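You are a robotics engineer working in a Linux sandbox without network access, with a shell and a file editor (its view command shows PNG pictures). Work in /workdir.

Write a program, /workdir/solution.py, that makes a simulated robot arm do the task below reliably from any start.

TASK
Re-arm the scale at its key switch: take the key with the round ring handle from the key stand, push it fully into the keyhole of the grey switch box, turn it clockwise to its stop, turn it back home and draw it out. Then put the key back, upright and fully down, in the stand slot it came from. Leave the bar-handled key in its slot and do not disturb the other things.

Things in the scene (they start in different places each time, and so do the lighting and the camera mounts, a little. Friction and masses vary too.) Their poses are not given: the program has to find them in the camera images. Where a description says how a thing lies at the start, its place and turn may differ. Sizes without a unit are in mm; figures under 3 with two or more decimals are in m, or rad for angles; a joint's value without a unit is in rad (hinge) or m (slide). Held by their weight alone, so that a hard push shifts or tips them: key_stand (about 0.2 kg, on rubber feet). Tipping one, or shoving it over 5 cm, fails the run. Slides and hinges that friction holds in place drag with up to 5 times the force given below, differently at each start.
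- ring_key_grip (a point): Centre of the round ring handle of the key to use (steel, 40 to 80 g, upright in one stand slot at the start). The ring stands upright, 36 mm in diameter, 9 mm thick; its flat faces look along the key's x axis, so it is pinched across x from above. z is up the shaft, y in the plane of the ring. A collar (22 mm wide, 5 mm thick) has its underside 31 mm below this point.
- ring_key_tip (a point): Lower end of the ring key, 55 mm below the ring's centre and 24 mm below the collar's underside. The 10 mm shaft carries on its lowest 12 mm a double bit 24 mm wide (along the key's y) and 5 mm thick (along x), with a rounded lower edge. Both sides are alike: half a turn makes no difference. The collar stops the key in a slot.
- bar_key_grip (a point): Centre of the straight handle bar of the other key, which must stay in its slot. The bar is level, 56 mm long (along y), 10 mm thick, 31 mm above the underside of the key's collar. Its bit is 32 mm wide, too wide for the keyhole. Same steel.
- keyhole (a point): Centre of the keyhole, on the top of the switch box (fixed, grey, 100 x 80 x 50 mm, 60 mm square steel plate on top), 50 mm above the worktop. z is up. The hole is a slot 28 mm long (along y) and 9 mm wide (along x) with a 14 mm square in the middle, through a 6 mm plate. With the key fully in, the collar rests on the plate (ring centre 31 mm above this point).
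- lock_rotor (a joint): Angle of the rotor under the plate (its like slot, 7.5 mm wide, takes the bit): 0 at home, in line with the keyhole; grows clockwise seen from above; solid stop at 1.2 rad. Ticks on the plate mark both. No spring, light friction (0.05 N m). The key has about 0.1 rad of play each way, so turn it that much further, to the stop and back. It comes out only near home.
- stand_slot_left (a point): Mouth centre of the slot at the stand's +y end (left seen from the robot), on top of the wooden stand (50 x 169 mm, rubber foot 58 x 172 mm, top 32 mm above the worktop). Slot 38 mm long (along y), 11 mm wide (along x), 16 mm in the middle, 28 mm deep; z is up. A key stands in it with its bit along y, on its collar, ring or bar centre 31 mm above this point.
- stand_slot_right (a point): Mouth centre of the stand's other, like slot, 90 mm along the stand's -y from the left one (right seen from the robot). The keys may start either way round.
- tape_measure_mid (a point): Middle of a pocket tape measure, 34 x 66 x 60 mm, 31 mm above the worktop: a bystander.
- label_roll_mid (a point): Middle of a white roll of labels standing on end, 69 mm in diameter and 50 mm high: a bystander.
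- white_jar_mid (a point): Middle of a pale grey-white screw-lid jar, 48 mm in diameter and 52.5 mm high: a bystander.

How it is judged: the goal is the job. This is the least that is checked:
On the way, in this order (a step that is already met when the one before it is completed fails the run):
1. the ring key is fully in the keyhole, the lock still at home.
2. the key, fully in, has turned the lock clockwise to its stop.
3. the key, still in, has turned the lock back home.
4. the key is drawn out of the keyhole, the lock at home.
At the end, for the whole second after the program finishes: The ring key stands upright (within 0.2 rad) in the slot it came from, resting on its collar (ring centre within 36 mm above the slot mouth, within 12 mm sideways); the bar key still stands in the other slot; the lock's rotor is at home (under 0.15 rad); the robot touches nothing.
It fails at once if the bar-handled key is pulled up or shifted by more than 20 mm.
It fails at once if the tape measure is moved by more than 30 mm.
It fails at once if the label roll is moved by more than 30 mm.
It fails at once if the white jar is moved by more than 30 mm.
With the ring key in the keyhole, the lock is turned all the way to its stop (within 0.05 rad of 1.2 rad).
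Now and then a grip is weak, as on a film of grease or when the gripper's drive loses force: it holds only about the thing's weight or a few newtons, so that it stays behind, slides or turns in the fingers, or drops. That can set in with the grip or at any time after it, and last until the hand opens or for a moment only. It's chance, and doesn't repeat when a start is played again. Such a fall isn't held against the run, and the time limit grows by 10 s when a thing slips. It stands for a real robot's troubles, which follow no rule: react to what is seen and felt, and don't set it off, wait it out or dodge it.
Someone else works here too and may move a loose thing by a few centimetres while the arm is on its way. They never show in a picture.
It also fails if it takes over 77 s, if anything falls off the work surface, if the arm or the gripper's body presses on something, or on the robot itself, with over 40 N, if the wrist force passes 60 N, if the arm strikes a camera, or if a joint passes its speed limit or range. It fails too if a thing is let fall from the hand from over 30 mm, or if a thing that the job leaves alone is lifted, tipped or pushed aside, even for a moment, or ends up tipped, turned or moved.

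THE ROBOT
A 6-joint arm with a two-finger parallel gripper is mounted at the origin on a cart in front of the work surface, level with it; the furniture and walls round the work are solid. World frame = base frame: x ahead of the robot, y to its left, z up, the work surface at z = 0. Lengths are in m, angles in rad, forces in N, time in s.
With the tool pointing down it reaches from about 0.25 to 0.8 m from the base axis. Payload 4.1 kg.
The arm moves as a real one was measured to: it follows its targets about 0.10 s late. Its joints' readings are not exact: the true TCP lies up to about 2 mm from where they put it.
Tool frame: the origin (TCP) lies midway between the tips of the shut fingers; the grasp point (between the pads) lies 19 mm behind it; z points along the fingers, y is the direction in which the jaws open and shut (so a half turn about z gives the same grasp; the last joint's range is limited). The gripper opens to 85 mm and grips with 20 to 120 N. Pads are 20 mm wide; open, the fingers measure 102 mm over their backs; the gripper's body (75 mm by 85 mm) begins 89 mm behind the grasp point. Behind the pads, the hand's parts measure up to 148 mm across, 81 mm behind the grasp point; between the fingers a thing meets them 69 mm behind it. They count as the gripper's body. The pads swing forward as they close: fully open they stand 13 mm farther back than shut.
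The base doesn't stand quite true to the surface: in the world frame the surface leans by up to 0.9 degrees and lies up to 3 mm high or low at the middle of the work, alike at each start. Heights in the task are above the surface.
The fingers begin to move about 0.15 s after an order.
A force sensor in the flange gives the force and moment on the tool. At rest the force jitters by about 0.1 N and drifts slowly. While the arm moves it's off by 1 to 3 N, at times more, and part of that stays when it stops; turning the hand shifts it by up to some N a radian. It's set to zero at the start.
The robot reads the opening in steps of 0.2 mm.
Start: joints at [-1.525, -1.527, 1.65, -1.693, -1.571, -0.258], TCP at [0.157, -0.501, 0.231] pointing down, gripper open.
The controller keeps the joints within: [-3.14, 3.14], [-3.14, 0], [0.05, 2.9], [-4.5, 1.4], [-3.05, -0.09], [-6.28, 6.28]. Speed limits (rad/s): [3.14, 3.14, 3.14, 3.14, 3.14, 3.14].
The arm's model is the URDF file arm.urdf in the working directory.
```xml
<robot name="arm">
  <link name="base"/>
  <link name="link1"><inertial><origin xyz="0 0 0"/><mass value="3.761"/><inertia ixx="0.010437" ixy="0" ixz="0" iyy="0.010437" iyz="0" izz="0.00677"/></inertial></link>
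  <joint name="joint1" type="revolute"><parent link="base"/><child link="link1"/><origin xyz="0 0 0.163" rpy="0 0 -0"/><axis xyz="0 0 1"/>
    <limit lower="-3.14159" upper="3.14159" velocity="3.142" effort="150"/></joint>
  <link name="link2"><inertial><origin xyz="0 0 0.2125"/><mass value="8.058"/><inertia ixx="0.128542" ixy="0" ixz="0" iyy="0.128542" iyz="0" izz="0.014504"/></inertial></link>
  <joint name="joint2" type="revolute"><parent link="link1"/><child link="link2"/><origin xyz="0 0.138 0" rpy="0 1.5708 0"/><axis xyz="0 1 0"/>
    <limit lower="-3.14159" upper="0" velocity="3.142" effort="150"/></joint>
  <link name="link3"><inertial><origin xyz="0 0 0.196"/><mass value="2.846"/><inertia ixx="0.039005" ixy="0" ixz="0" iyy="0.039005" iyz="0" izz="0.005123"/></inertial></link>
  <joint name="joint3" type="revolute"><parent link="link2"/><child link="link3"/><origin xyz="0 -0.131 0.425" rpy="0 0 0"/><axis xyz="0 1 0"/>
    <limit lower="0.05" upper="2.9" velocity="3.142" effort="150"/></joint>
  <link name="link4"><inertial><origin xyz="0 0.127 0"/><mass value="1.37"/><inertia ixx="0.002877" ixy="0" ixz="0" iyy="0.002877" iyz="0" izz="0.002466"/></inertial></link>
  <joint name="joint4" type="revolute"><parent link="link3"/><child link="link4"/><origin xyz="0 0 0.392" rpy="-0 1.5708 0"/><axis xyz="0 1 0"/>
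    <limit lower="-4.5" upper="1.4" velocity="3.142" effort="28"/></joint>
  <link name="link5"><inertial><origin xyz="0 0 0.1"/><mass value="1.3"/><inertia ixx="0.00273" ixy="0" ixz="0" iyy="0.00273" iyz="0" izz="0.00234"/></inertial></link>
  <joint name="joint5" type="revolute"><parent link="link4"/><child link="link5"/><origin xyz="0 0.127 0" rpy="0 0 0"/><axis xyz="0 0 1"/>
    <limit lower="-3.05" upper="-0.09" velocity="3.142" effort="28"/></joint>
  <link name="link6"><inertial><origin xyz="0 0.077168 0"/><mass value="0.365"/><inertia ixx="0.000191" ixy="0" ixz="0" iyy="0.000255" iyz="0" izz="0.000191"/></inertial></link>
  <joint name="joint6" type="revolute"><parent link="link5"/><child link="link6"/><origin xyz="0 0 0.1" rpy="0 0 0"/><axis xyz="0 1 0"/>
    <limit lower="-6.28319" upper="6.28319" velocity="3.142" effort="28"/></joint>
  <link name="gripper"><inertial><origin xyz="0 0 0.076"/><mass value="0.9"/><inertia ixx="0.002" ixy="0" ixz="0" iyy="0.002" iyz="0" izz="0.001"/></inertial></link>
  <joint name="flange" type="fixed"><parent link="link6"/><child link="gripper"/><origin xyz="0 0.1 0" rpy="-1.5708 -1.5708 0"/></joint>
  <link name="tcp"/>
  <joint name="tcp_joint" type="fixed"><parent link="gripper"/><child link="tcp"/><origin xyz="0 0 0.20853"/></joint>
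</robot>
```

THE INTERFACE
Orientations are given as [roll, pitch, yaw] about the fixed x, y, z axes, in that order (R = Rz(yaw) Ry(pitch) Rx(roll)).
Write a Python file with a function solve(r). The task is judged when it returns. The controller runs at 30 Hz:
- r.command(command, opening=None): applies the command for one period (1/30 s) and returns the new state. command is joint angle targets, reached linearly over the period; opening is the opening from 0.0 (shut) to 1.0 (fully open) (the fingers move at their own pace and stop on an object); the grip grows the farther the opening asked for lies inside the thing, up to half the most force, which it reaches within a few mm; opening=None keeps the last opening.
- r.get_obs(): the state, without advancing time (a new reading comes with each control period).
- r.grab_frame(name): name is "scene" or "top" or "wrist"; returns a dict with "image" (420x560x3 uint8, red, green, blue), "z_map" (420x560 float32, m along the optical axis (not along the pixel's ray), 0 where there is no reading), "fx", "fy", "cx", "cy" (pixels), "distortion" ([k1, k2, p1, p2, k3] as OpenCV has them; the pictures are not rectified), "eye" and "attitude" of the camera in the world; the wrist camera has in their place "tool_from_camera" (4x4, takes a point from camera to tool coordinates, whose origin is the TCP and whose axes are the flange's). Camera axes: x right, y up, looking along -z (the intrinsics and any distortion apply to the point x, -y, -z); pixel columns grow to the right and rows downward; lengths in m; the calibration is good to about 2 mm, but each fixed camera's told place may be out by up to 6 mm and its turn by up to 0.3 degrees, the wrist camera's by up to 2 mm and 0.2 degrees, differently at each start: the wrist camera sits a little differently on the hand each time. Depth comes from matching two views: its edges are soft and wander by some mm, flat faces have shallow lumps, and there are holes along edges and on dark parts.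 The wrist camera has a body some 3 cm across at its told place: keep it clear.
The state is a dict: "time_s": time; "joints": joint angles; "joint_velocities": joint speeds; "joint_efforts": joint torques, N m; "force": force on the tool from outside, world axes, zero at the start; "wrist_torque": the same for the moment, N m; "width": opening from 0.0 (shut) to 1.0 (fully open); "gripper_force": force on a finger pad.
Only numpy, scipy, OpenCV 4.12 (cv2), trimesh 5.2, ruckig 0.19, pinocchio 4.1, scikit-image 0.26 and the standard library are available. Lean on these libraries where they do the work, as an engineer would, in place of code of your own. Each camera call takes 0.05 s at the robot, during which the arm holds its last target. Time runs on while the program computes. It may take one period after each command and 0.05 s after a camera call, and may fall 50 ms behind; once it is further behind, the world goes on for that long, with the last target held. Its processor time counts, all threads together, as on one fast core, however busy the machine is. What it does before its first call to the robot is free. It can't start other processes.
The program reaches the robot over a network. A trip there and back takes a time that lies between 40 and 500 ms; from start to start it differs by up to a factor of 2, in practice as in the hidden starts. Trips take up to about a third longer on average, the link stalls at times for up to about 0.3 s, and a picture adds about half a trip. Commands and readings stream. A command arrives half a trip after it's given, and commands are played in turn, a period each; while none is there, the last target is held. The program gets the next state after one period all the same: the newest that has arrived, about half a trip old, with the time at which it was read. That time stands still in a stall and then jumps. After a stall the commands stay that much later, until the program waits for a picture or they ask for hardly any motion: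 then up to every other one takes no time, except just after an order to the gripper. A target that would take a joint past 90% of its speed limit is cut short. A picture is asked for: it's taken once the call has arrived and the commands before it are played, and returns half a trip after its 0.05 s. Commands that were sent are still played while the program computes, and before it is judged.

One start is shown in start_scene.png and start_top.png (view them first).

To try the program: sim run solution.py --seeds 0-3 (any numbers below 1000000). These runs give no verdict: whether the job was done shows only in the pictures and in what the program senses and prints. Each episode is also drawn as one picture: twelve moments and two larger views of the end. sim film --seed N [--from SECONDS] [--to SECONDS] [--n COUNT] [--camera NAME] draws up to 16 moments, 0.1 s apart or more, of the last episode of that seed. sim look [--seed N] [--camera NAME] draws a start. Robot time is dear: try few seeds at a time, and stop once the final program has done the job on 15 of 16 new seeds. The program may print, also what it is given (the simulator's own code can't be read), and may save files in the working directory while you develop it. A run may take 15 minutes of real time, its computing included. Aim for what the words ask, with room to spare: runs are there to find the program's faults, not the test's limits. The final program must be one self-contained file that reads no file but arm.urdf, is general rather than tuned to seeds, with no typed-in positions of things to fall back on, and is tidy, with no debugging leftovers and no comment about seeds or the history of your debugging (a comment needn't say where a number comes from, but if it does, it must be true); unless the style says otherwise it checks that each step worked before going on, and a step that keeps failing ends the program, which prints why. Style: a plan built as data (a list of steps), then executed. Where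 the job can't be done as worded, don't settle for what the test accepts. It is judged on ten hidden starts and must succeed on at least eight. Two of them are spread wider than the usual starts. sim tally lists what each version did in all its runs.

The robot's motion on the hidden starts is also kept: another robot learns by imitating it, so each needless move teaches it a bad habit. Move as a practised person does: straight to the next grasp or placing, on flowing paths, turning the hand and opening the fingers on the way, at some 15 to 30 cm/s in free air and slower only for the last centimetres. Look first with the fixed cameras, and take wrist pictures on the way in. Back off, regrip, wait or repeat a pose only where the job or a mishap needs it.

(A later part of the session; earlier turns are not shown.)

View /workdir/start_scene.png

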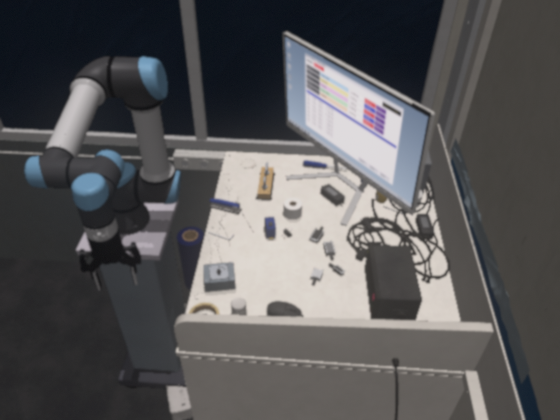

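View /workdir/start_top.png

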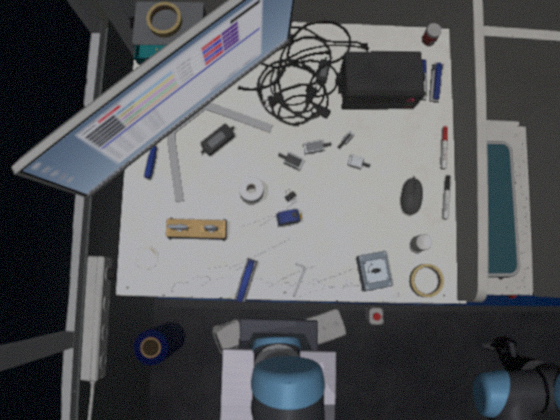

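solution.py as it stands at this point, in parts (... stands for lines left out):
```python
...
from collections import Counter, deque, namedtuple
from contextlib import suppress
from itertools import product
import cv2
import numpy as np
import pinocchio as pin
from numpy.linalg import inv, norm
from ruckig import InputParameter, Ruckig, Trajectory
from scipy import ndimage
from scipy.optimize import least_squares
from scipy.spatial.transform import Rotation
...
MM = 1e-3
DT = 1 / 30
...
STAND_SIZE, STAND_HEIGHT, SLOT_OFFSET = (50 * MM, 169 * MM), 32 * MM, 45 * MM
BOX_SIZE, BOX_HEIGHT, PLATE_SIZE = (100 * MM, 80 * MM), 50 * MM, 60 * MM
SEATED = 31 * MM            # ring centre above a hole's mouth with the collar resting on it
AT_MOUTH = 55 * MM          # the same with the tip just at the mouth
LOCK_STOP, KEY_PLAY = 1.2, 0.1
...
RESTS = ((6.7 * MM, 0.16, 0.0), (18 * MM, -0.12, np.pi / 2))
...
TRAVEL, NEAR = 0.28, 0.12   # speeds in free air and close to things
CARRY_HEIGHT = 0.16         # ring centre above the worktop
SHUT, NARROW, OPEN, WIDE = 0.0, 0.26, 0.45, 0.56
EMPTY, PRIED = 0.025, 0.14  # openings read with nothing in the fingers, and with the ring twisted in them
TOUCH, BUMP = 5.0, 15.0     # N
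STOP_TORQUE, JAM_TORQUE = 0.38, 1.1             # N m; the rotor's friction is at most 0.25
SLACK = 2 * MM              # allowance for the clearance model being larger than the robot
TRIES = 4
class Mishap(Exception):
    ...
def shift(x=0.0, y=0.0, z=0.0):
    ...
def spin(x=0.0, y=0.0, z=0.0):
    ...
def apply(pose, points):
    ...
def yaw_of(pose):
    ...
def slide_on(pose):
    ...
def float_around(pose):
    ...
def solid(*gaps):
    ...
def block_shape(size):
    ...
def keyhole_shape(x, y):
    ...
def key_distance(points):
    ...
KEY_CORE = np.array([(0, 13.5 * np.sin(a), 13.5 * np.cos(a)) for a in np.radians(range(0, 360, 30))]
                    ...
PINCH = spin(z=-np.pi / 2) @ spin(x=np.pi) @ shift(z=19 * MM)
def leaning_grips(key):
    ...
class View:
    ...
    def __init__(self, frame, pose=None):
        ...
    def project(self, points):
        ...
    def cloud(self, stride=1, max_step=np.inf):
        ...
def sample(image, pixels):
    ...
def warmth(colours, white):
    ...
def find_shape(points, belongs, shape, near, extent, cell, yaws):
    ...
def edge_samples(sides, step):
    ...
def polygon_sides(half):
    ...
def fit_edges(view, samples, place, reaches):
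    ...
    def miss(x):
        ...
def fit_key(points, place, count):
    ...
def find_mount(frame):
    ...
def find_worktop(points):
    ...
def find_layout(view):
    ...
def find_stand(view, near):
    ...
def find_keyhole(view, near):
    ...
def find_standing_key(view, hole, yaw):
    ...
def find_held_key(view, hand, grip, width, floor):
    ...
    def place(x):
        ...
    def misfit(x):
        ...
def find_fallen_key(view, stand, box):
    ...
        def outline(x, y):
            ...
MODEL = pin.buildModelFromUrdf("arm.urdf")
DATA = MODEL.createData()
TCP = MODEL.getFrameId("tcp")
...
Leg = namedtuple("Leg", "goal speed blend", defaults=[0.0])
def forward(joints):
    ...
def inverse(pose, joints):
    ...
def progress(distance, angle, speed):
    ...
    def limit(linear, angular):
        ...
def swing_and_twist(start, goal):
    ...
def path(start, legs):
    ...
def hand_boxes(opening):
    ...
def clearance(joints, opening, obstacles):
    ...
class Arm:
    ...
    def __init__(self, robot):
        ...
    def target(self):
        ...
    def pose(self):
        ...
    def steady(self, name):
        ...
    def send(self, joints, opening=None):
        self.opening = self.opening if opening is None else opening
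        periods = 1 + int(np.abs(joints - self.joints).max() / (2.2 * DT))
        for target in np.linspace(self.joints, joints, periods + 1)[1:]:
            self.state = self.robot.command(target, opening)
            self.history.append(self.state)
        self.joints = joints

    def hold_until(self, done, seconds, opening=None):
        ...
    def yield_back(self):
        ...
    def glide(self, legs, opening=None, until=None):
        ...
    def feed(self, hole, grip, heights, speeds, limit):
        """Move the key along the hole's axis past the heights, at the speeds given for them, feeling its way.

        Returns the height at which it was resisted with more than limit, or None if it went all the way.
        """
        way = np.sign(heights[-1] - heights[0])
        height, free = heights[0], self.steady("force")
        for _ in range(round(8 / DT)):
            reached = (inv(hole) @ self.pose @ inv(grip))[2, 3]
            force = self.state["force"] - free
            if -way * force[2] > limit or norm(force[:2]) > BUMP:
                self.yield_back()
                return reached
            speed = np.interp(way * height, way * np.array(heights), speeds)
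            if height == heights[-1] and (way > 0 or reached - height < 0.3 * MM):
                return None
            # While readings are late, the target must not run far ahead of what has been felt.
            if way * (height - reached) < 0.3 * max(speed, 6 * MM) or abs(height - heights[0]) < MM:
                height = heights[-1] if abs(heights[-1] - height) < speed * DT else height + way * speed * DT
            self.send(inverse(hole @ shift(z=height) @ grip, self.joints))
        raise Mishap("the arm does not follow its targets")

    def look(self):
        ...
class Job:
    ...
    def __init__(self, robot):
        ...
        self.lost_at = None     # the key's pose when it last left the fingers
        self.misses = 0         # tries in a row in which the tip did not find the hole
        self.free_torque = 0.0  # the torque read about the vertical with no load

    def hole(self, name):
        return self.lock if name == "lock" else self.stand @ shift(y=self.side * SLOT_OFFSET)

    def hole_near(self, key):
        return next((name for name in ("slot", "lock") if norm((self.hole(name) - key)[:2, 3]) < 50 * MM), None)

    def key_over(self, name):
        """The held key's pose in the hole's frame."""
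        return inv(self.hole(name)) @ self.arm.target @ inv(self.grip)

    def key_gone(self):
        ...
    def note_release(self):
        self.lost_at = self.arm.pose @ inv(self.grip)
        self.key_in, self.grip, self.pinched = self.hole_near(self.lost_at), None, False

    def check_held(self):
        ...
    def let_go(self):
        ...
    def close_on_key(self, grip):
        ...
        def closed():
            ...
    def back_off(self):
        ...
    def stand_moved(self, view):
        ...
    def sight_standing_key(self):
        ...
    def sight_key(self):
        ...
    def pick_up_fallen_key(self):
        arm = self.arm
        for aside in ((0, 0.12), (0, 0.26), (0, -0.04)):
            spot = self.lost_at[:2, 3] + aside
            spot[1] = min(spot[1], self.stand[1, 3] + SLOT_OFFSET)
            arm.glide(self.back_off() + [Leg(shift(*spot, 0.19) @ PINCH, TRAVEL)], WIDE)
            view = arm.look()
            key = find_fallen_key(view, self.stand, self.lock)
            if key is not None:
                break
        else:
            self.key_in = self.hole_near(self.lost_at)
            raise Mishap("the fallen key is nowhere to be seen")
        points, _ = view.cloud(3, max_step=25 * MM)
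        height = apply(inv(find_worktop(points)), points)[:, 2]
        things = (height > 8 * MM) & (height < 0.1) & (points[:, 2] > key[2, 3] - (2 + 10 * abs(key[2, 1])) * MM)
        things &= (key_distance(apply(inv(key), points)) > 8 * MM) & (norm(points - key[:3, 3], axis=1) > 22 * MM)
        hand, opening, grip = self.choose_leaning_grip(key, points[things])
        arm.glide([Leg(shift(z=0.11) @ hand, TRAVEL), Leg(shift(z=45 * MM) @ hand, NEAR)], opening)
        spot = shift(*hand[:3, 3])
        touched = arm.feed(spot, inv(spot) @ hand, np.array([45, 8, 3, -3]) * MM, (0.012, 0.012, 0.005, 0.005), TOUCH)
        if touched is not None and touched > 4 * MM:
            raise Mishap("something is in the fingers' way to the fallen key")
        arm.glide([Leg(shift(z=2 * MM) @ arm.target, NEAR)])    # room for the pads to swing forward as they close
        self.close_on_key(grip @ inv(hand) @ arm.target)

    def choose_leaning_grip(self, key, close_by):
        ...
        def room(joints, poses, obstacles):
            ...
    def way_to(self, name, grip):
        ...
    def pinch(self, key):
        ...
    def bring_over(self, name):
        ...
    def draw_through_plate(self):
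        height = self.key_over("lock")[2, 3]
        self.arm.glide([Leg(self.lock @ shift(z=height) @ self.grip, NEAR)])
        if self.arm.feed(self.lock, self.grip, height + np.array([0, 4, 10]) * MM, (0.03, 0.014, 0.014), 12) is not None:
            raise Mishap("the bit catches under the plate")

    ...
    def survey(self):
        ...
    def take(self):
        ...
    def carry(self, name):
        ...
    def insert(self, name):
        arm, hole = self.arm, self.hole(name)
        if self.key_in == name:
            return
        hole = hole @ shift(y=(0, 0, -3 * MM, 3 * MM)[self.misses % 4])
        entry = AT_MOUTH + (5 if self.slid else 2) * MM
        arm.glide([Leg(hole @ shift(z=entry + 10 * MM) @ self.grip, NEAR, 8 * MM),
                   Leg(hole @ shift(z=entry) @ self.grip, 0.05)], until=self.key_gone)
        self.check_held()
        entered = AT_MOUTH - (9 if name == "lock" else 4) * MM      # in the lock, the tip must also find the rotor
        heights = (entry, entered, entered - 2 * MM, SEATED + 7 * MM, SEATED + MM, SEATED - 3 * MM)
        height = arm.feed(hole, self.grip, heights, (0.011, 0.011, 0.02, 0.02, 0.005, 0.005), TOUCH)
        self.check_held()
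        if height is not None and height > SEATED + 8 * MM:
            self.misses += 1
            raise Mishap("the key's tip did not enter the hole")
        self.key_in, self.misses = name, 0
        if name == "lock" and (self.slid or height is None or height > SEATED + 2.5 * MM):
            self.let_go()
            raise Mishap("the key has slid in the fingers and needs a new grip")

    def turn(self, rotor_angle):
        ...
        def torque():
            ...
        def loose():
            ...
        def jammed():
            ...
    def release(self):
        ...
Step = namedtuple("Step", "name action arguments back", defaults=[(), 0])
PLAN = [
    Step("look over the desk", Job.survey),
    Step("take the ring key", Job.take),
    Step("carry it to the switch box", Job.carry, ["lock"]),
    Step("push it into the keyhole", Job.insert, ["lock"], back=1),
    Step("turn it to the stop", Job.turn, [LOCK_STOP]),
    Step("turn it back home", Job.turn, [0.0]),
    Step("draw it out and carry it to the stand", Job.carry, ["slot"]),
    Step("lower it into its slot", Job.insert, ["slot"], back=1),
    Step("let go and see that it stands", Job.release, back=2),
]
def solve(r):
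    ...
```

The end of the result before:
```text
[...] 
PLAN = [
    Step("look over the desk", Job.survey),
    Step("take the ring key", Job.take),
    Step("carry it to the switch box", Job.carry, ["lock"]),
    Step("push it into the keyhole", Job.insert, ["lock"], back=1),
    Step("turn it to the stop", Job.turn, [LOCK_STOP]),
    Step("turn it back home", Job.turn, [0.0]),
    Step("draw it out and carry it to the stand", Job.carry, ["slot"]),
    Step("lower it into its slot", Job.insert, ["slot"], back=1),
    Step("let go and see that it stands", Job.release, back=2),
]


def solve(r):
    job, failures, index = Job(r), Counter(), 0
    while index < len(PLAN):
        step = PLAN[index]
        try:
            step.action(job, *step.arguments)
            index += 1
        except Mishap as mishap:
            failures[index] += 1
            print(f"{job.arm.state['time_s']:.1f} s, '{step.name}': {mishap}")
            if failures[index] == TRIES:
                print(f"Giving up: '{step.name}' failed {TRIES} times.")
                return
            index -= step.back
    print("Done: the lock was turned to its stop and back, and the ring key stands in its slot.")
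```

```bash
cd /workdir; python3 - <<'E'
s=open('solution.py').read()
def rep(a,b):
    global s
    assert s.count(a)==1,a
    s=s.replace(a,b)
rep('''            self.history.append(self.state)
''','''            if self.state["time_s"] > self.history[-1]["time_s"]:
                self.history.append(self.state)
''')
rep('''        for _ in range(round(8 / DT)):
''','''        if way > 0:
            free[2] = min(free[2], 0)   # the collar's load on its seat is no part of the sensor's offset
        for _ in range(round(8 / DT)):
''')
rep('''    def hole_near(self, key):
        return next((name for name in ("slot", "lock") if norm((self.hole(name) - key)[:2, 3]) < 50 * MM), None)
''','''    def hole_near(self, key, within):
        distance, name = min((norm((self.hole(name) - key)[:2, 3]), name) for name in ("slot", "lock"))
        return name if distance < within else None
''')
rep("self.hole_near(self.lost_at), None","self.hole_near(self.lost_at, 50 * MM), None")
rep("self.key_in = self.hole_near(self.lost_at)\n","self.key_in = self.hole_near(self.lost_at, np.inf)\n")
rep('''        self.arm.glide([Leg(self.lock @ shift(z=height) @ self.grip, NEAR)])
        if self.arm.feed(self.lock, self.grip, height + np.array([0, 4, 10]) * MM, (0.03, 0.014, 0.014), 12) is not None:
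''','''        in_line = Leg(self.lock @ shift(z=height) @ self.grip, NEAR)
        self.arm.glide([in_line])
        heights = height + np.array([0, 4, 10]) * MM
        if self.arm.feed(self.lock, self.grip, heights, (0.03, 0.014, 0.014), 2.5 * TOUCH) is not None:
            self.arm.glide([in_line])
            self.let_go()
''')
rep('''        for aside in ((0, 0.12), (0, 0.26), (0, -0.04)):
            spot = self.lost_at[:2, 3] + aside
            spot[1] = min(spot[1], self.stand[1, 3] + SLOT_OFFSET)
            arm.glide(self.back_off() + [Leg(shift(*spot, 0.19) @ PINCH, TRAVEL)], WIDE)
''','''        for aside in (0.12, 0.26, -0.04):
            lookout = shift(self.lost_at[0, 3], min(self.lost_at[1, 3] + aside, self.stand[1, 3] + SLOT_OFFSET), 0.19)
            arm.glide(self.back_off() + [Leg(lookout @ PINCH, TRAVEL)], WIDE)
''')
rep("        hole = hole @ shift(y=(0, 0,","        # After two misses, try to either side along the bit: the key's place in the fingers is least sure that way.\n        hole = hole @ shift(y=(0, 0,")
open('solution.py','w').write(s)
E
sim run solution.py --seeds 100-107
```

```text
seed 100: ran (24.58 s, 0.61 s of it while the program computed)
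  peaks (forces smoothed over 0.04 s; joint_speed as a share of its limit): {'wrist_N': 10.23, 'joint_speed': 0.38}
  printed:
    Done: the lock was turned to its stop and back, and the ring key stands in its slot.
seed 101: ran (27.21 s, 0.64 s of it while the program computed)
  peaks (forces smoothed over 0.04 s; joint_speed as a share of its limit): {'wrist_N': 12.36, 'joint_speed': 0.38}
  printed:
    Done: the lock was turned to its stop and back, and the ring key stands in its slot.
seed 102: ran (27.52 s, 0.73 s of it while the program computed)
  peaks (forces smoothed over 0.04 s; joint_speed as a share of its limit): {'wrist_N': 14.4, 'joint_speed': 0.38}
  printed:
    Done: the lock was turned to its stop and back, and the ring key stands in its slot.
seed 103: ran (27.02 s, 0.8 s of it while the program computed)
  peaks (forces smoothed over 0.04 s; joint_speed as a share of its limit): {'wrist_N': 13.59, 'joint_speed': 0.38}
  printed:
    Done: the lock was turned to its stop and back, and the ring key stands in its slot.
seed 104: ran (26.67 s, 0.67 s of it while the program computed)
  peaks (forces smoothed over 0.04 s; joint_speed as a share of its limit): {'wrist_N': 13.36, 'joint_speed': 0.38}
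  printed:
    Done: the lock was turned to its stop and back, and the ring key stands in its slot.
seed 105: ran (27.06 s, 0.53 s of it while the program computed)
  peaks (forces smoothed over 0.04 s; joint_speed as a share of its limit): {'wrist_N': 19.51, 'joint_speed': 0.38}
  printed:
    Done: the lock was turned to its stop and back, and the ring key stands in its slot.
seed 106: ran (26.83 s, 0.69 s of it while the program computed)
  peaks (forces smoothed over 0.04 s; joint_speed as a share of its limit): {'wrist_N': 11.88, 'joint_speed': 0.38}
  printed:
    Done: the lock was turned to its stop and back, and the ring key stands in its slot.
seed 107: ran (26.57 s, 0.76 s of it while the program computed)
  peaks (forces smoothed over 0.04 s; joint_speed as a share of its limit): {'wrist_N': 15.45, 'joint_speed': 0.38}
  printed:
    Done: the lock was turned to its stop and back, and the ring key stands in its slot.
seed 100 drawn, picture: /workdir/pics/film_57_100.png
seed 101 drawn, picture: /workdir/pics/film_57_101.png
seed 102 drawn, picture: /workdir/pics/film_57_102.png
seed 103 drawn, picture: /workdir/pics/film_57_103.png
seed 104 drawn, picture: /workdir/pics/film_57_104.png
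seed 105 drawn, picture: /workdir/pics/film_57_105.png
seed 106 drawn, picture: /workdir/pics/film_57_106.png
seed 107 drawn, picture: /workdir/pics/film_57_107.png
8 run
```

```bash
cd /workdir; python3 -c "
import cv2,numpy as np
I=[cv2.resize(cv2.imread(f'pics/film_57_{s}.png')[675:],None,fx=.8,fy=.8,interpolation=3) for s in range(100,108)]
cv2.imwrite('a.png',np.vstack([np.hstack(I[i:i+2]) for i in range(0,8,2)]))"; sim film --seed 101 --from 8 --to 19 --n 16 --camera wrist
```

View /workdir/a.png

```text
picture: /workdir/pics/part_1_101.png
```

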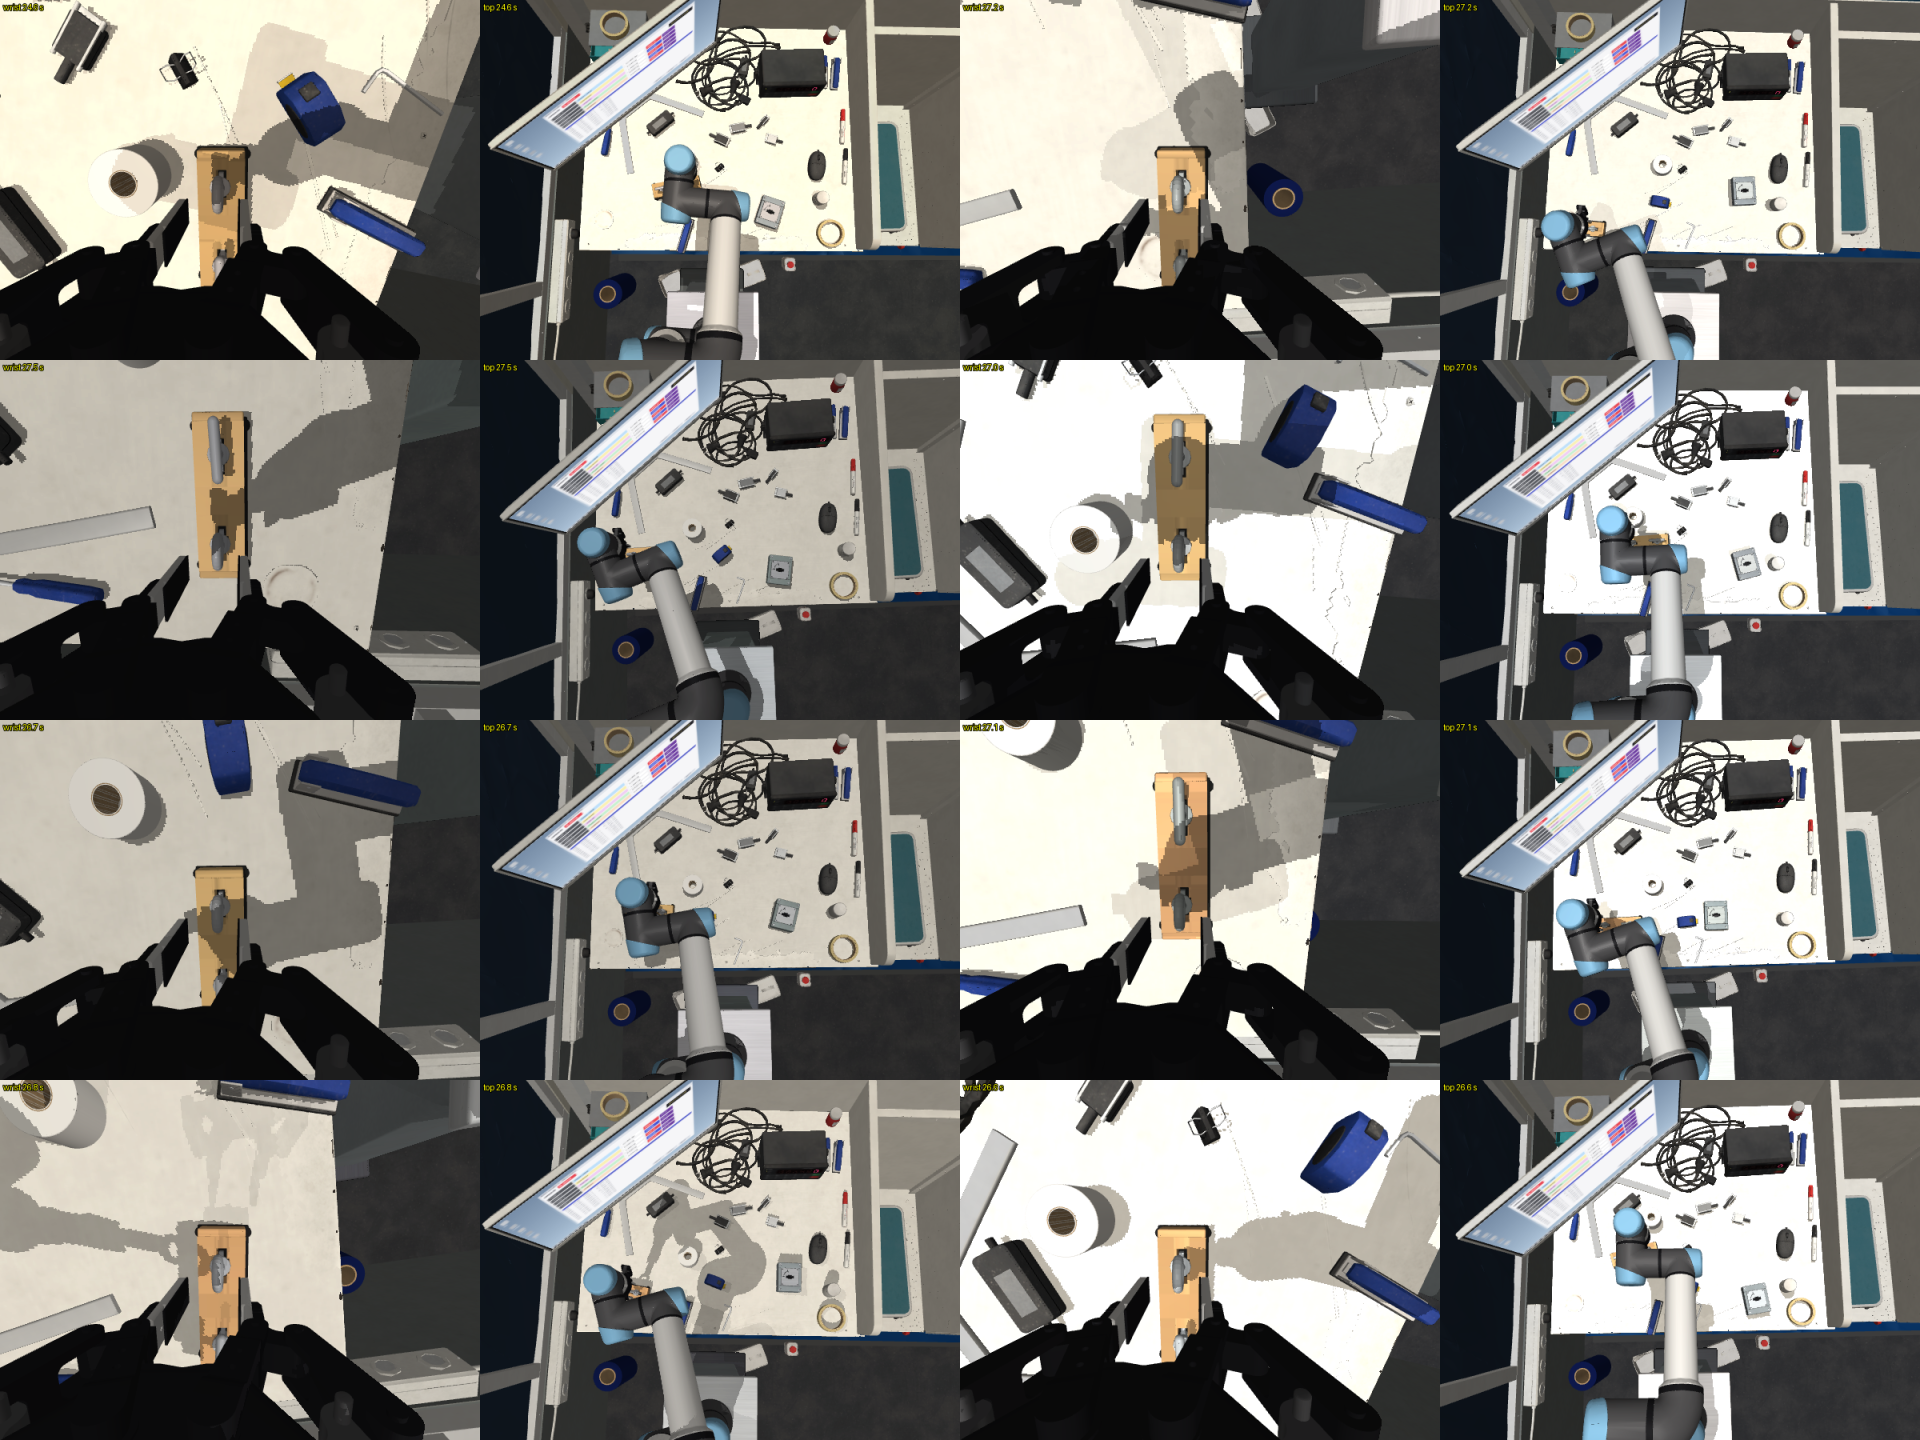

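View /workdir/pics/part_1_101.png

```bash
cd /workdir; python3 - <<'E'
import re,ast
s=open('solution.py').read()
for n in ast.walk(ast.parse(s)):
    nm=n.name if isinstance(n,(ast.FunctionDef,ast.alias)) else n.id if isinstance(n,ast.Name) and isinstance(n.ctx,ast.Store) else None
    if nm and len(re.findall(r'\b'+nm+r'\b',s))<2:print('unused',nm)
print(len(s.splitlines()),max(map(len,s.splitlines())),'seed' in s)
E
sim run solution.py --seeds 108-115
```

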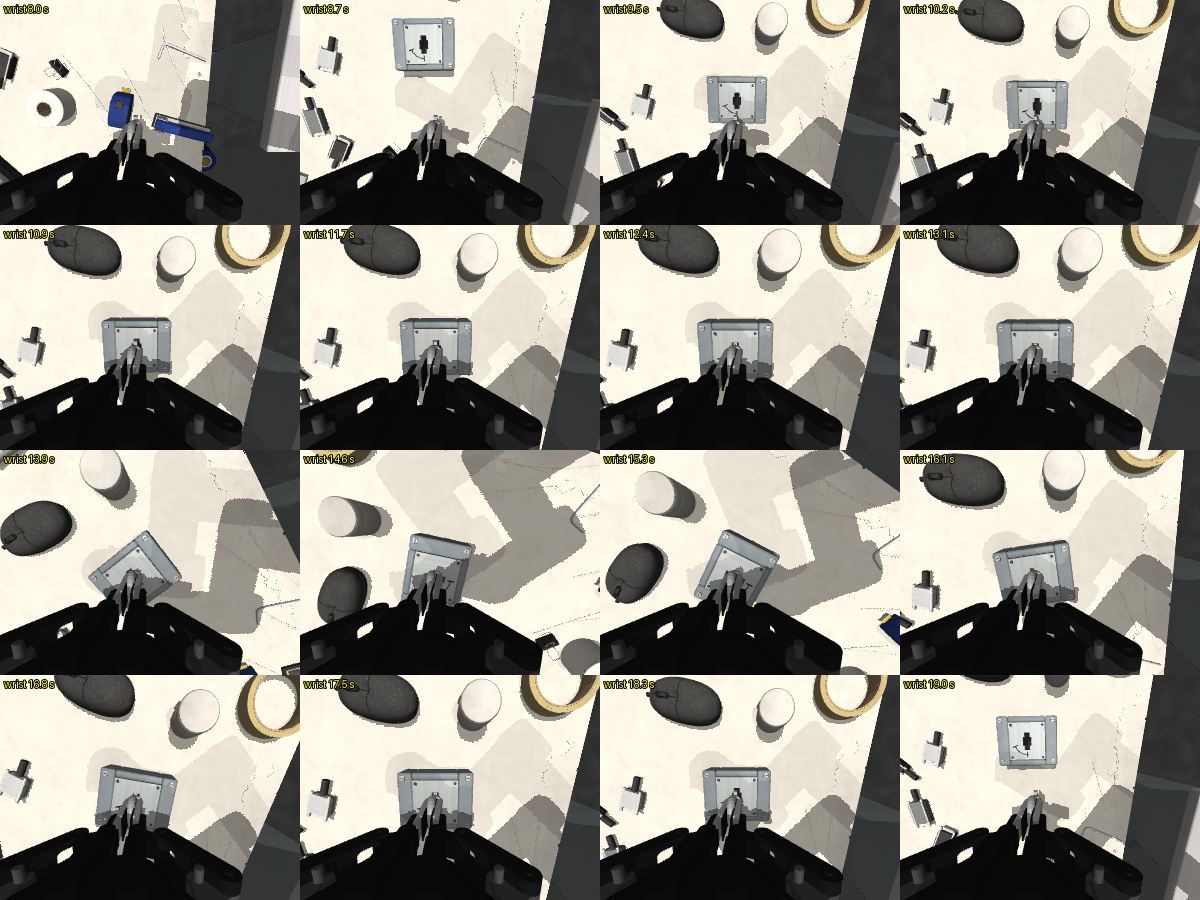

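```text
unused pinocchio
940 120 False
seed 108: ran (25.68 s, 0.67 s of it while the program computed)
  peaks (forces smoothed over 0.04 s; joint_speed as a share of its limit): {'wrist_N': 13.01, 'joint_speed': 0.38}
  printed:
    Done: the lock was turned to its stop and back, and the ring key stands in its slot.
seed 109: ran (26.56 s, 0.58 s of it while the program computed)
  peaks (forces smoothed over 0.04 s; joint_speed as a share of its limit): {'wrist_N': 13.48, 'joint_speed': 0.38}
  printed:
    Done: the lock was turned to its stop and back, and the ring key stands in its slot.
seed 110: ran (26.26 s, 0.64 s of it while the program computed)
  peaks (forces smoothed over 0.04 s; joint_speed as a share of its limit): {'wrist_N': 13.95, 'joint_speed': 0.38}
  printed:
    Done: the lock was turned to its stop and back, and the ring key stands in its slot.
seed 111: ran (25.18 s, 0.65 s of it while the program computed)
  peaks (forces smoothed over 0.04 s; joint_speed as a share of its limit): {'wrist_N': 13.15, 'joint_speed': 0.38}
  printed:
    Done: the lock was turned to its stop and back, and the ring key stands in its slot.
seed 112: ran (27.36 s, 0.57 s of it while the program computed)
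  peaks (forces smoothed over 0.04 s; joint_speed as a share of its limit): {'wrist_N': 11.03, 'joint_speed': 0.38}
  printed:
    Done: the lock was turned to its stop and back, and the ring key stands in its slot.
seed 113: ran (27.34 s, 0.67 s of it while the program computed)
  peaks (forces smoothed over 0.04 s; joint_speed as a share of its limit): {'wrist_N': 15.61, 'joint_speed': 0.38}
  printed:
    Done: the lock was turned to its stop and back, and the ring key stands in its slot.
seed 114: ran (28.27 s, 0.57 s of it while the program computed)
  peaks (forces smoothed over 0.04 s; joint_speed as a share of its limit): {'wrist_N': 15.19, 'joint_speed': 0.4}
  printed:
    Done: the lock was turned to its stop and back, and the ring key stands in its slot.
seed 115: ran (25.5 s, 0.61 s of it while the program computed)
  peaks (forces smoothed over 0.04 s; joint_speed as a share of its limit): {'wrist_N': 13.99, 'joint_speed': 0.38}
  printed:
    Done: the lock was turned to its stop and back, and the ring key stands in its slot.
seed 108 drawn, picture: /workdir/pics/film_65_108.png
seed 109 drawn, picture: /workdir/pics/film_65_109.png
seed 110 drawn, picture: /workdir/pics/film_65_110.png
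seed 111 drawn, picture: /workdir/pics/film_65_111.png
seed 112 drawn, picture: /workdir/pics/film_65_112.png
seed 113 drawn, picture: /workdir/pics/film_65_113.png
seed 114 drawn, picture: /workdir/pics/film_65_114.png
seed 115 drawn, picture: /workdir/pics/film_65_115.png
8 run
```

```bash
cd /workdir; python3 -c "
import cv2,numpy as np
I=[cv2.resize(cv2.imread(f'pics/film_65_{s}.png')[675:],None,fx=.8,fy=.8,interpolation=3) for s in range(108,116)]
cv2.imwrite('a.png',np.vstack([np.hstack(I[i:i+2]) for i in range(0,8,2)]))"; sim tally | tail -25; mkdir -p scratch; mv t[0-9]*.py v.py base.py probe.py plot.py rec.py dbg.py inj*.py dev.py b.png d scratch/; ls
```

View /workdir/a.png

```text
version 1, probe.py: 8 runs, on seeds 0-7; peak wrist force 0 N, highest fall 0 mm, largest shift of a thing to be left alone 1 mm
version 2, probe.py: 3 runs, on seeds 0-2; peak wrist force 1 N, highest fall 0 mm, largest shift of a thing to be left alone 0 mm
version 3, probe.py: 3 runs, on seeds 0-2; peak wrist force 18 N, highest fall 0 mm, largest shift of a thing to be left alone 4 mm
version 4, dev.py: 6 runs, on seeds 0-5; peak wrist force 19 N, highest fall 0 mm, largest shift of a thing to be left alone 3 mm
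version 5, dev.py: 4 runs, on seeds 0-3; peak wrist force 14 N, highest fall 68 mm, largest shift of a thing to be left alone 278 mm
version 6, dev.py: 4 runs, on seeds 0-3; peak wrist force 12 N, highest fall 78 mm, largest shift of a thing to be left alone 276 mm
version 7, dev.py: 6 runs, on seeds 0-5; peak wrist force 66 N, highest fall 78 mm, largest shift of a thing to be left alone 179 mm
version 8, dev.py: 5 runs, on seeds 0-4; peak wrist force 13 N, highest fall 78 mm, largest shift of a thing to be left alone 396 mm
version 9, dev.py: 4 runs, on seeds 0-3; peak wrist force 34 N, highest fall 78 mm, largest shift of a thing to be left alone 198 mm
version 10, dev.py: 3 runs, on seeds 0-2; peak wrist force 21 N, highest fall 78 mm, largest shift of a thing to be left alone 201 mm
version 11, dev.py: 3 runs, on seeds 0-2; peak wrist force 17 N, highest fall 0 mm, largest shift of a thing to be left alone 2 mm
version 12, solution.py as it stands: 16 runs, on seeds 100-115; peak wrist force 20 N, highest fall 0 mm, largest shift of a thing to be left alone 2 mm
a.png
arm.urdf
pics
scratch
solution.py
start_scene.png
start_top.png
```

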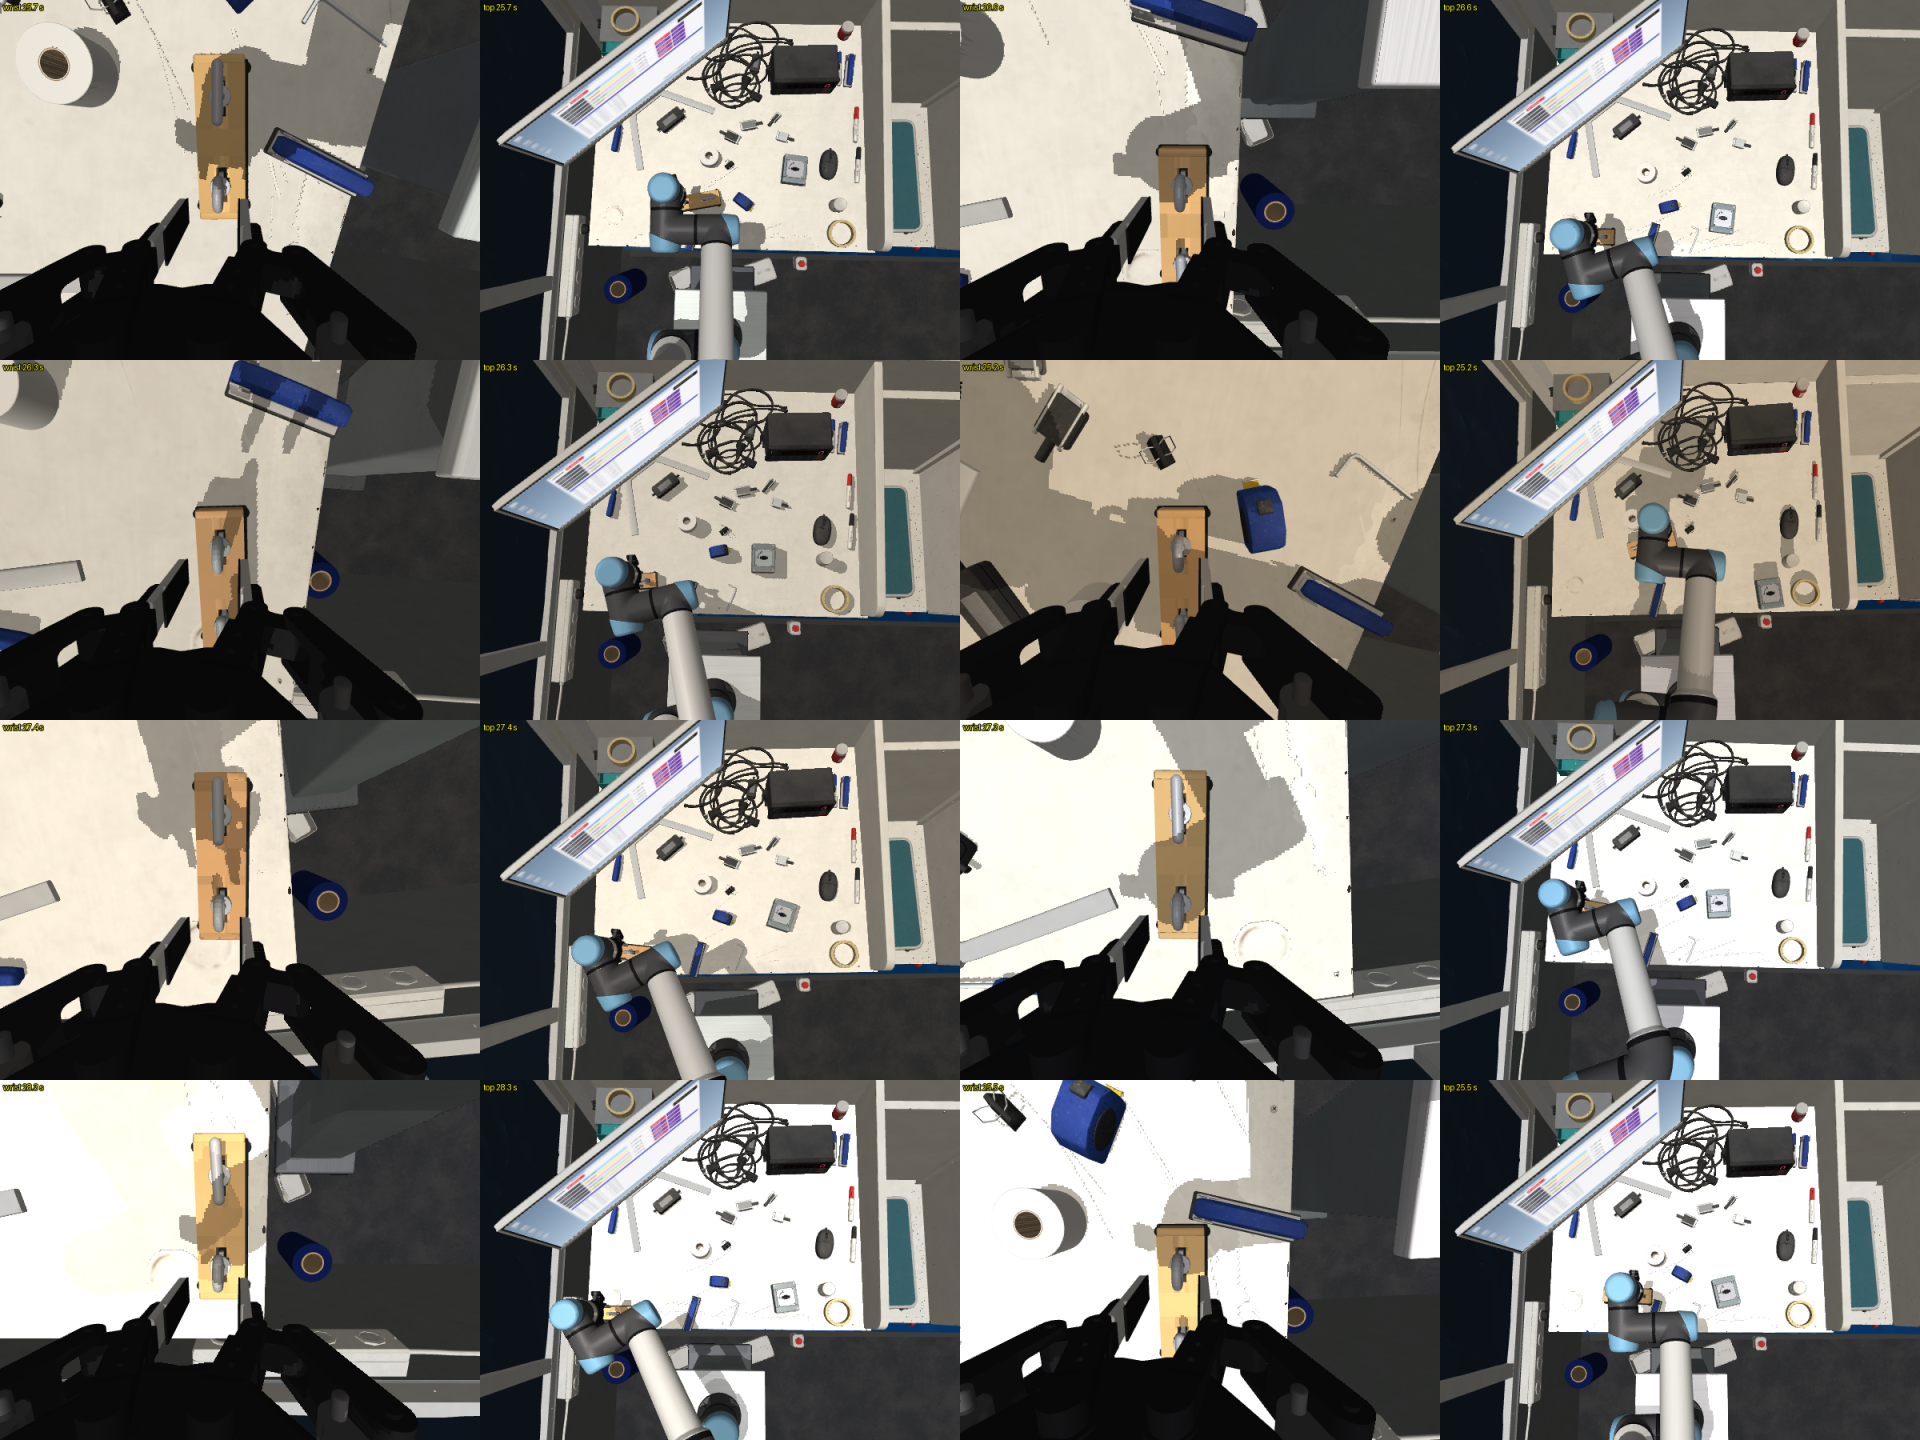

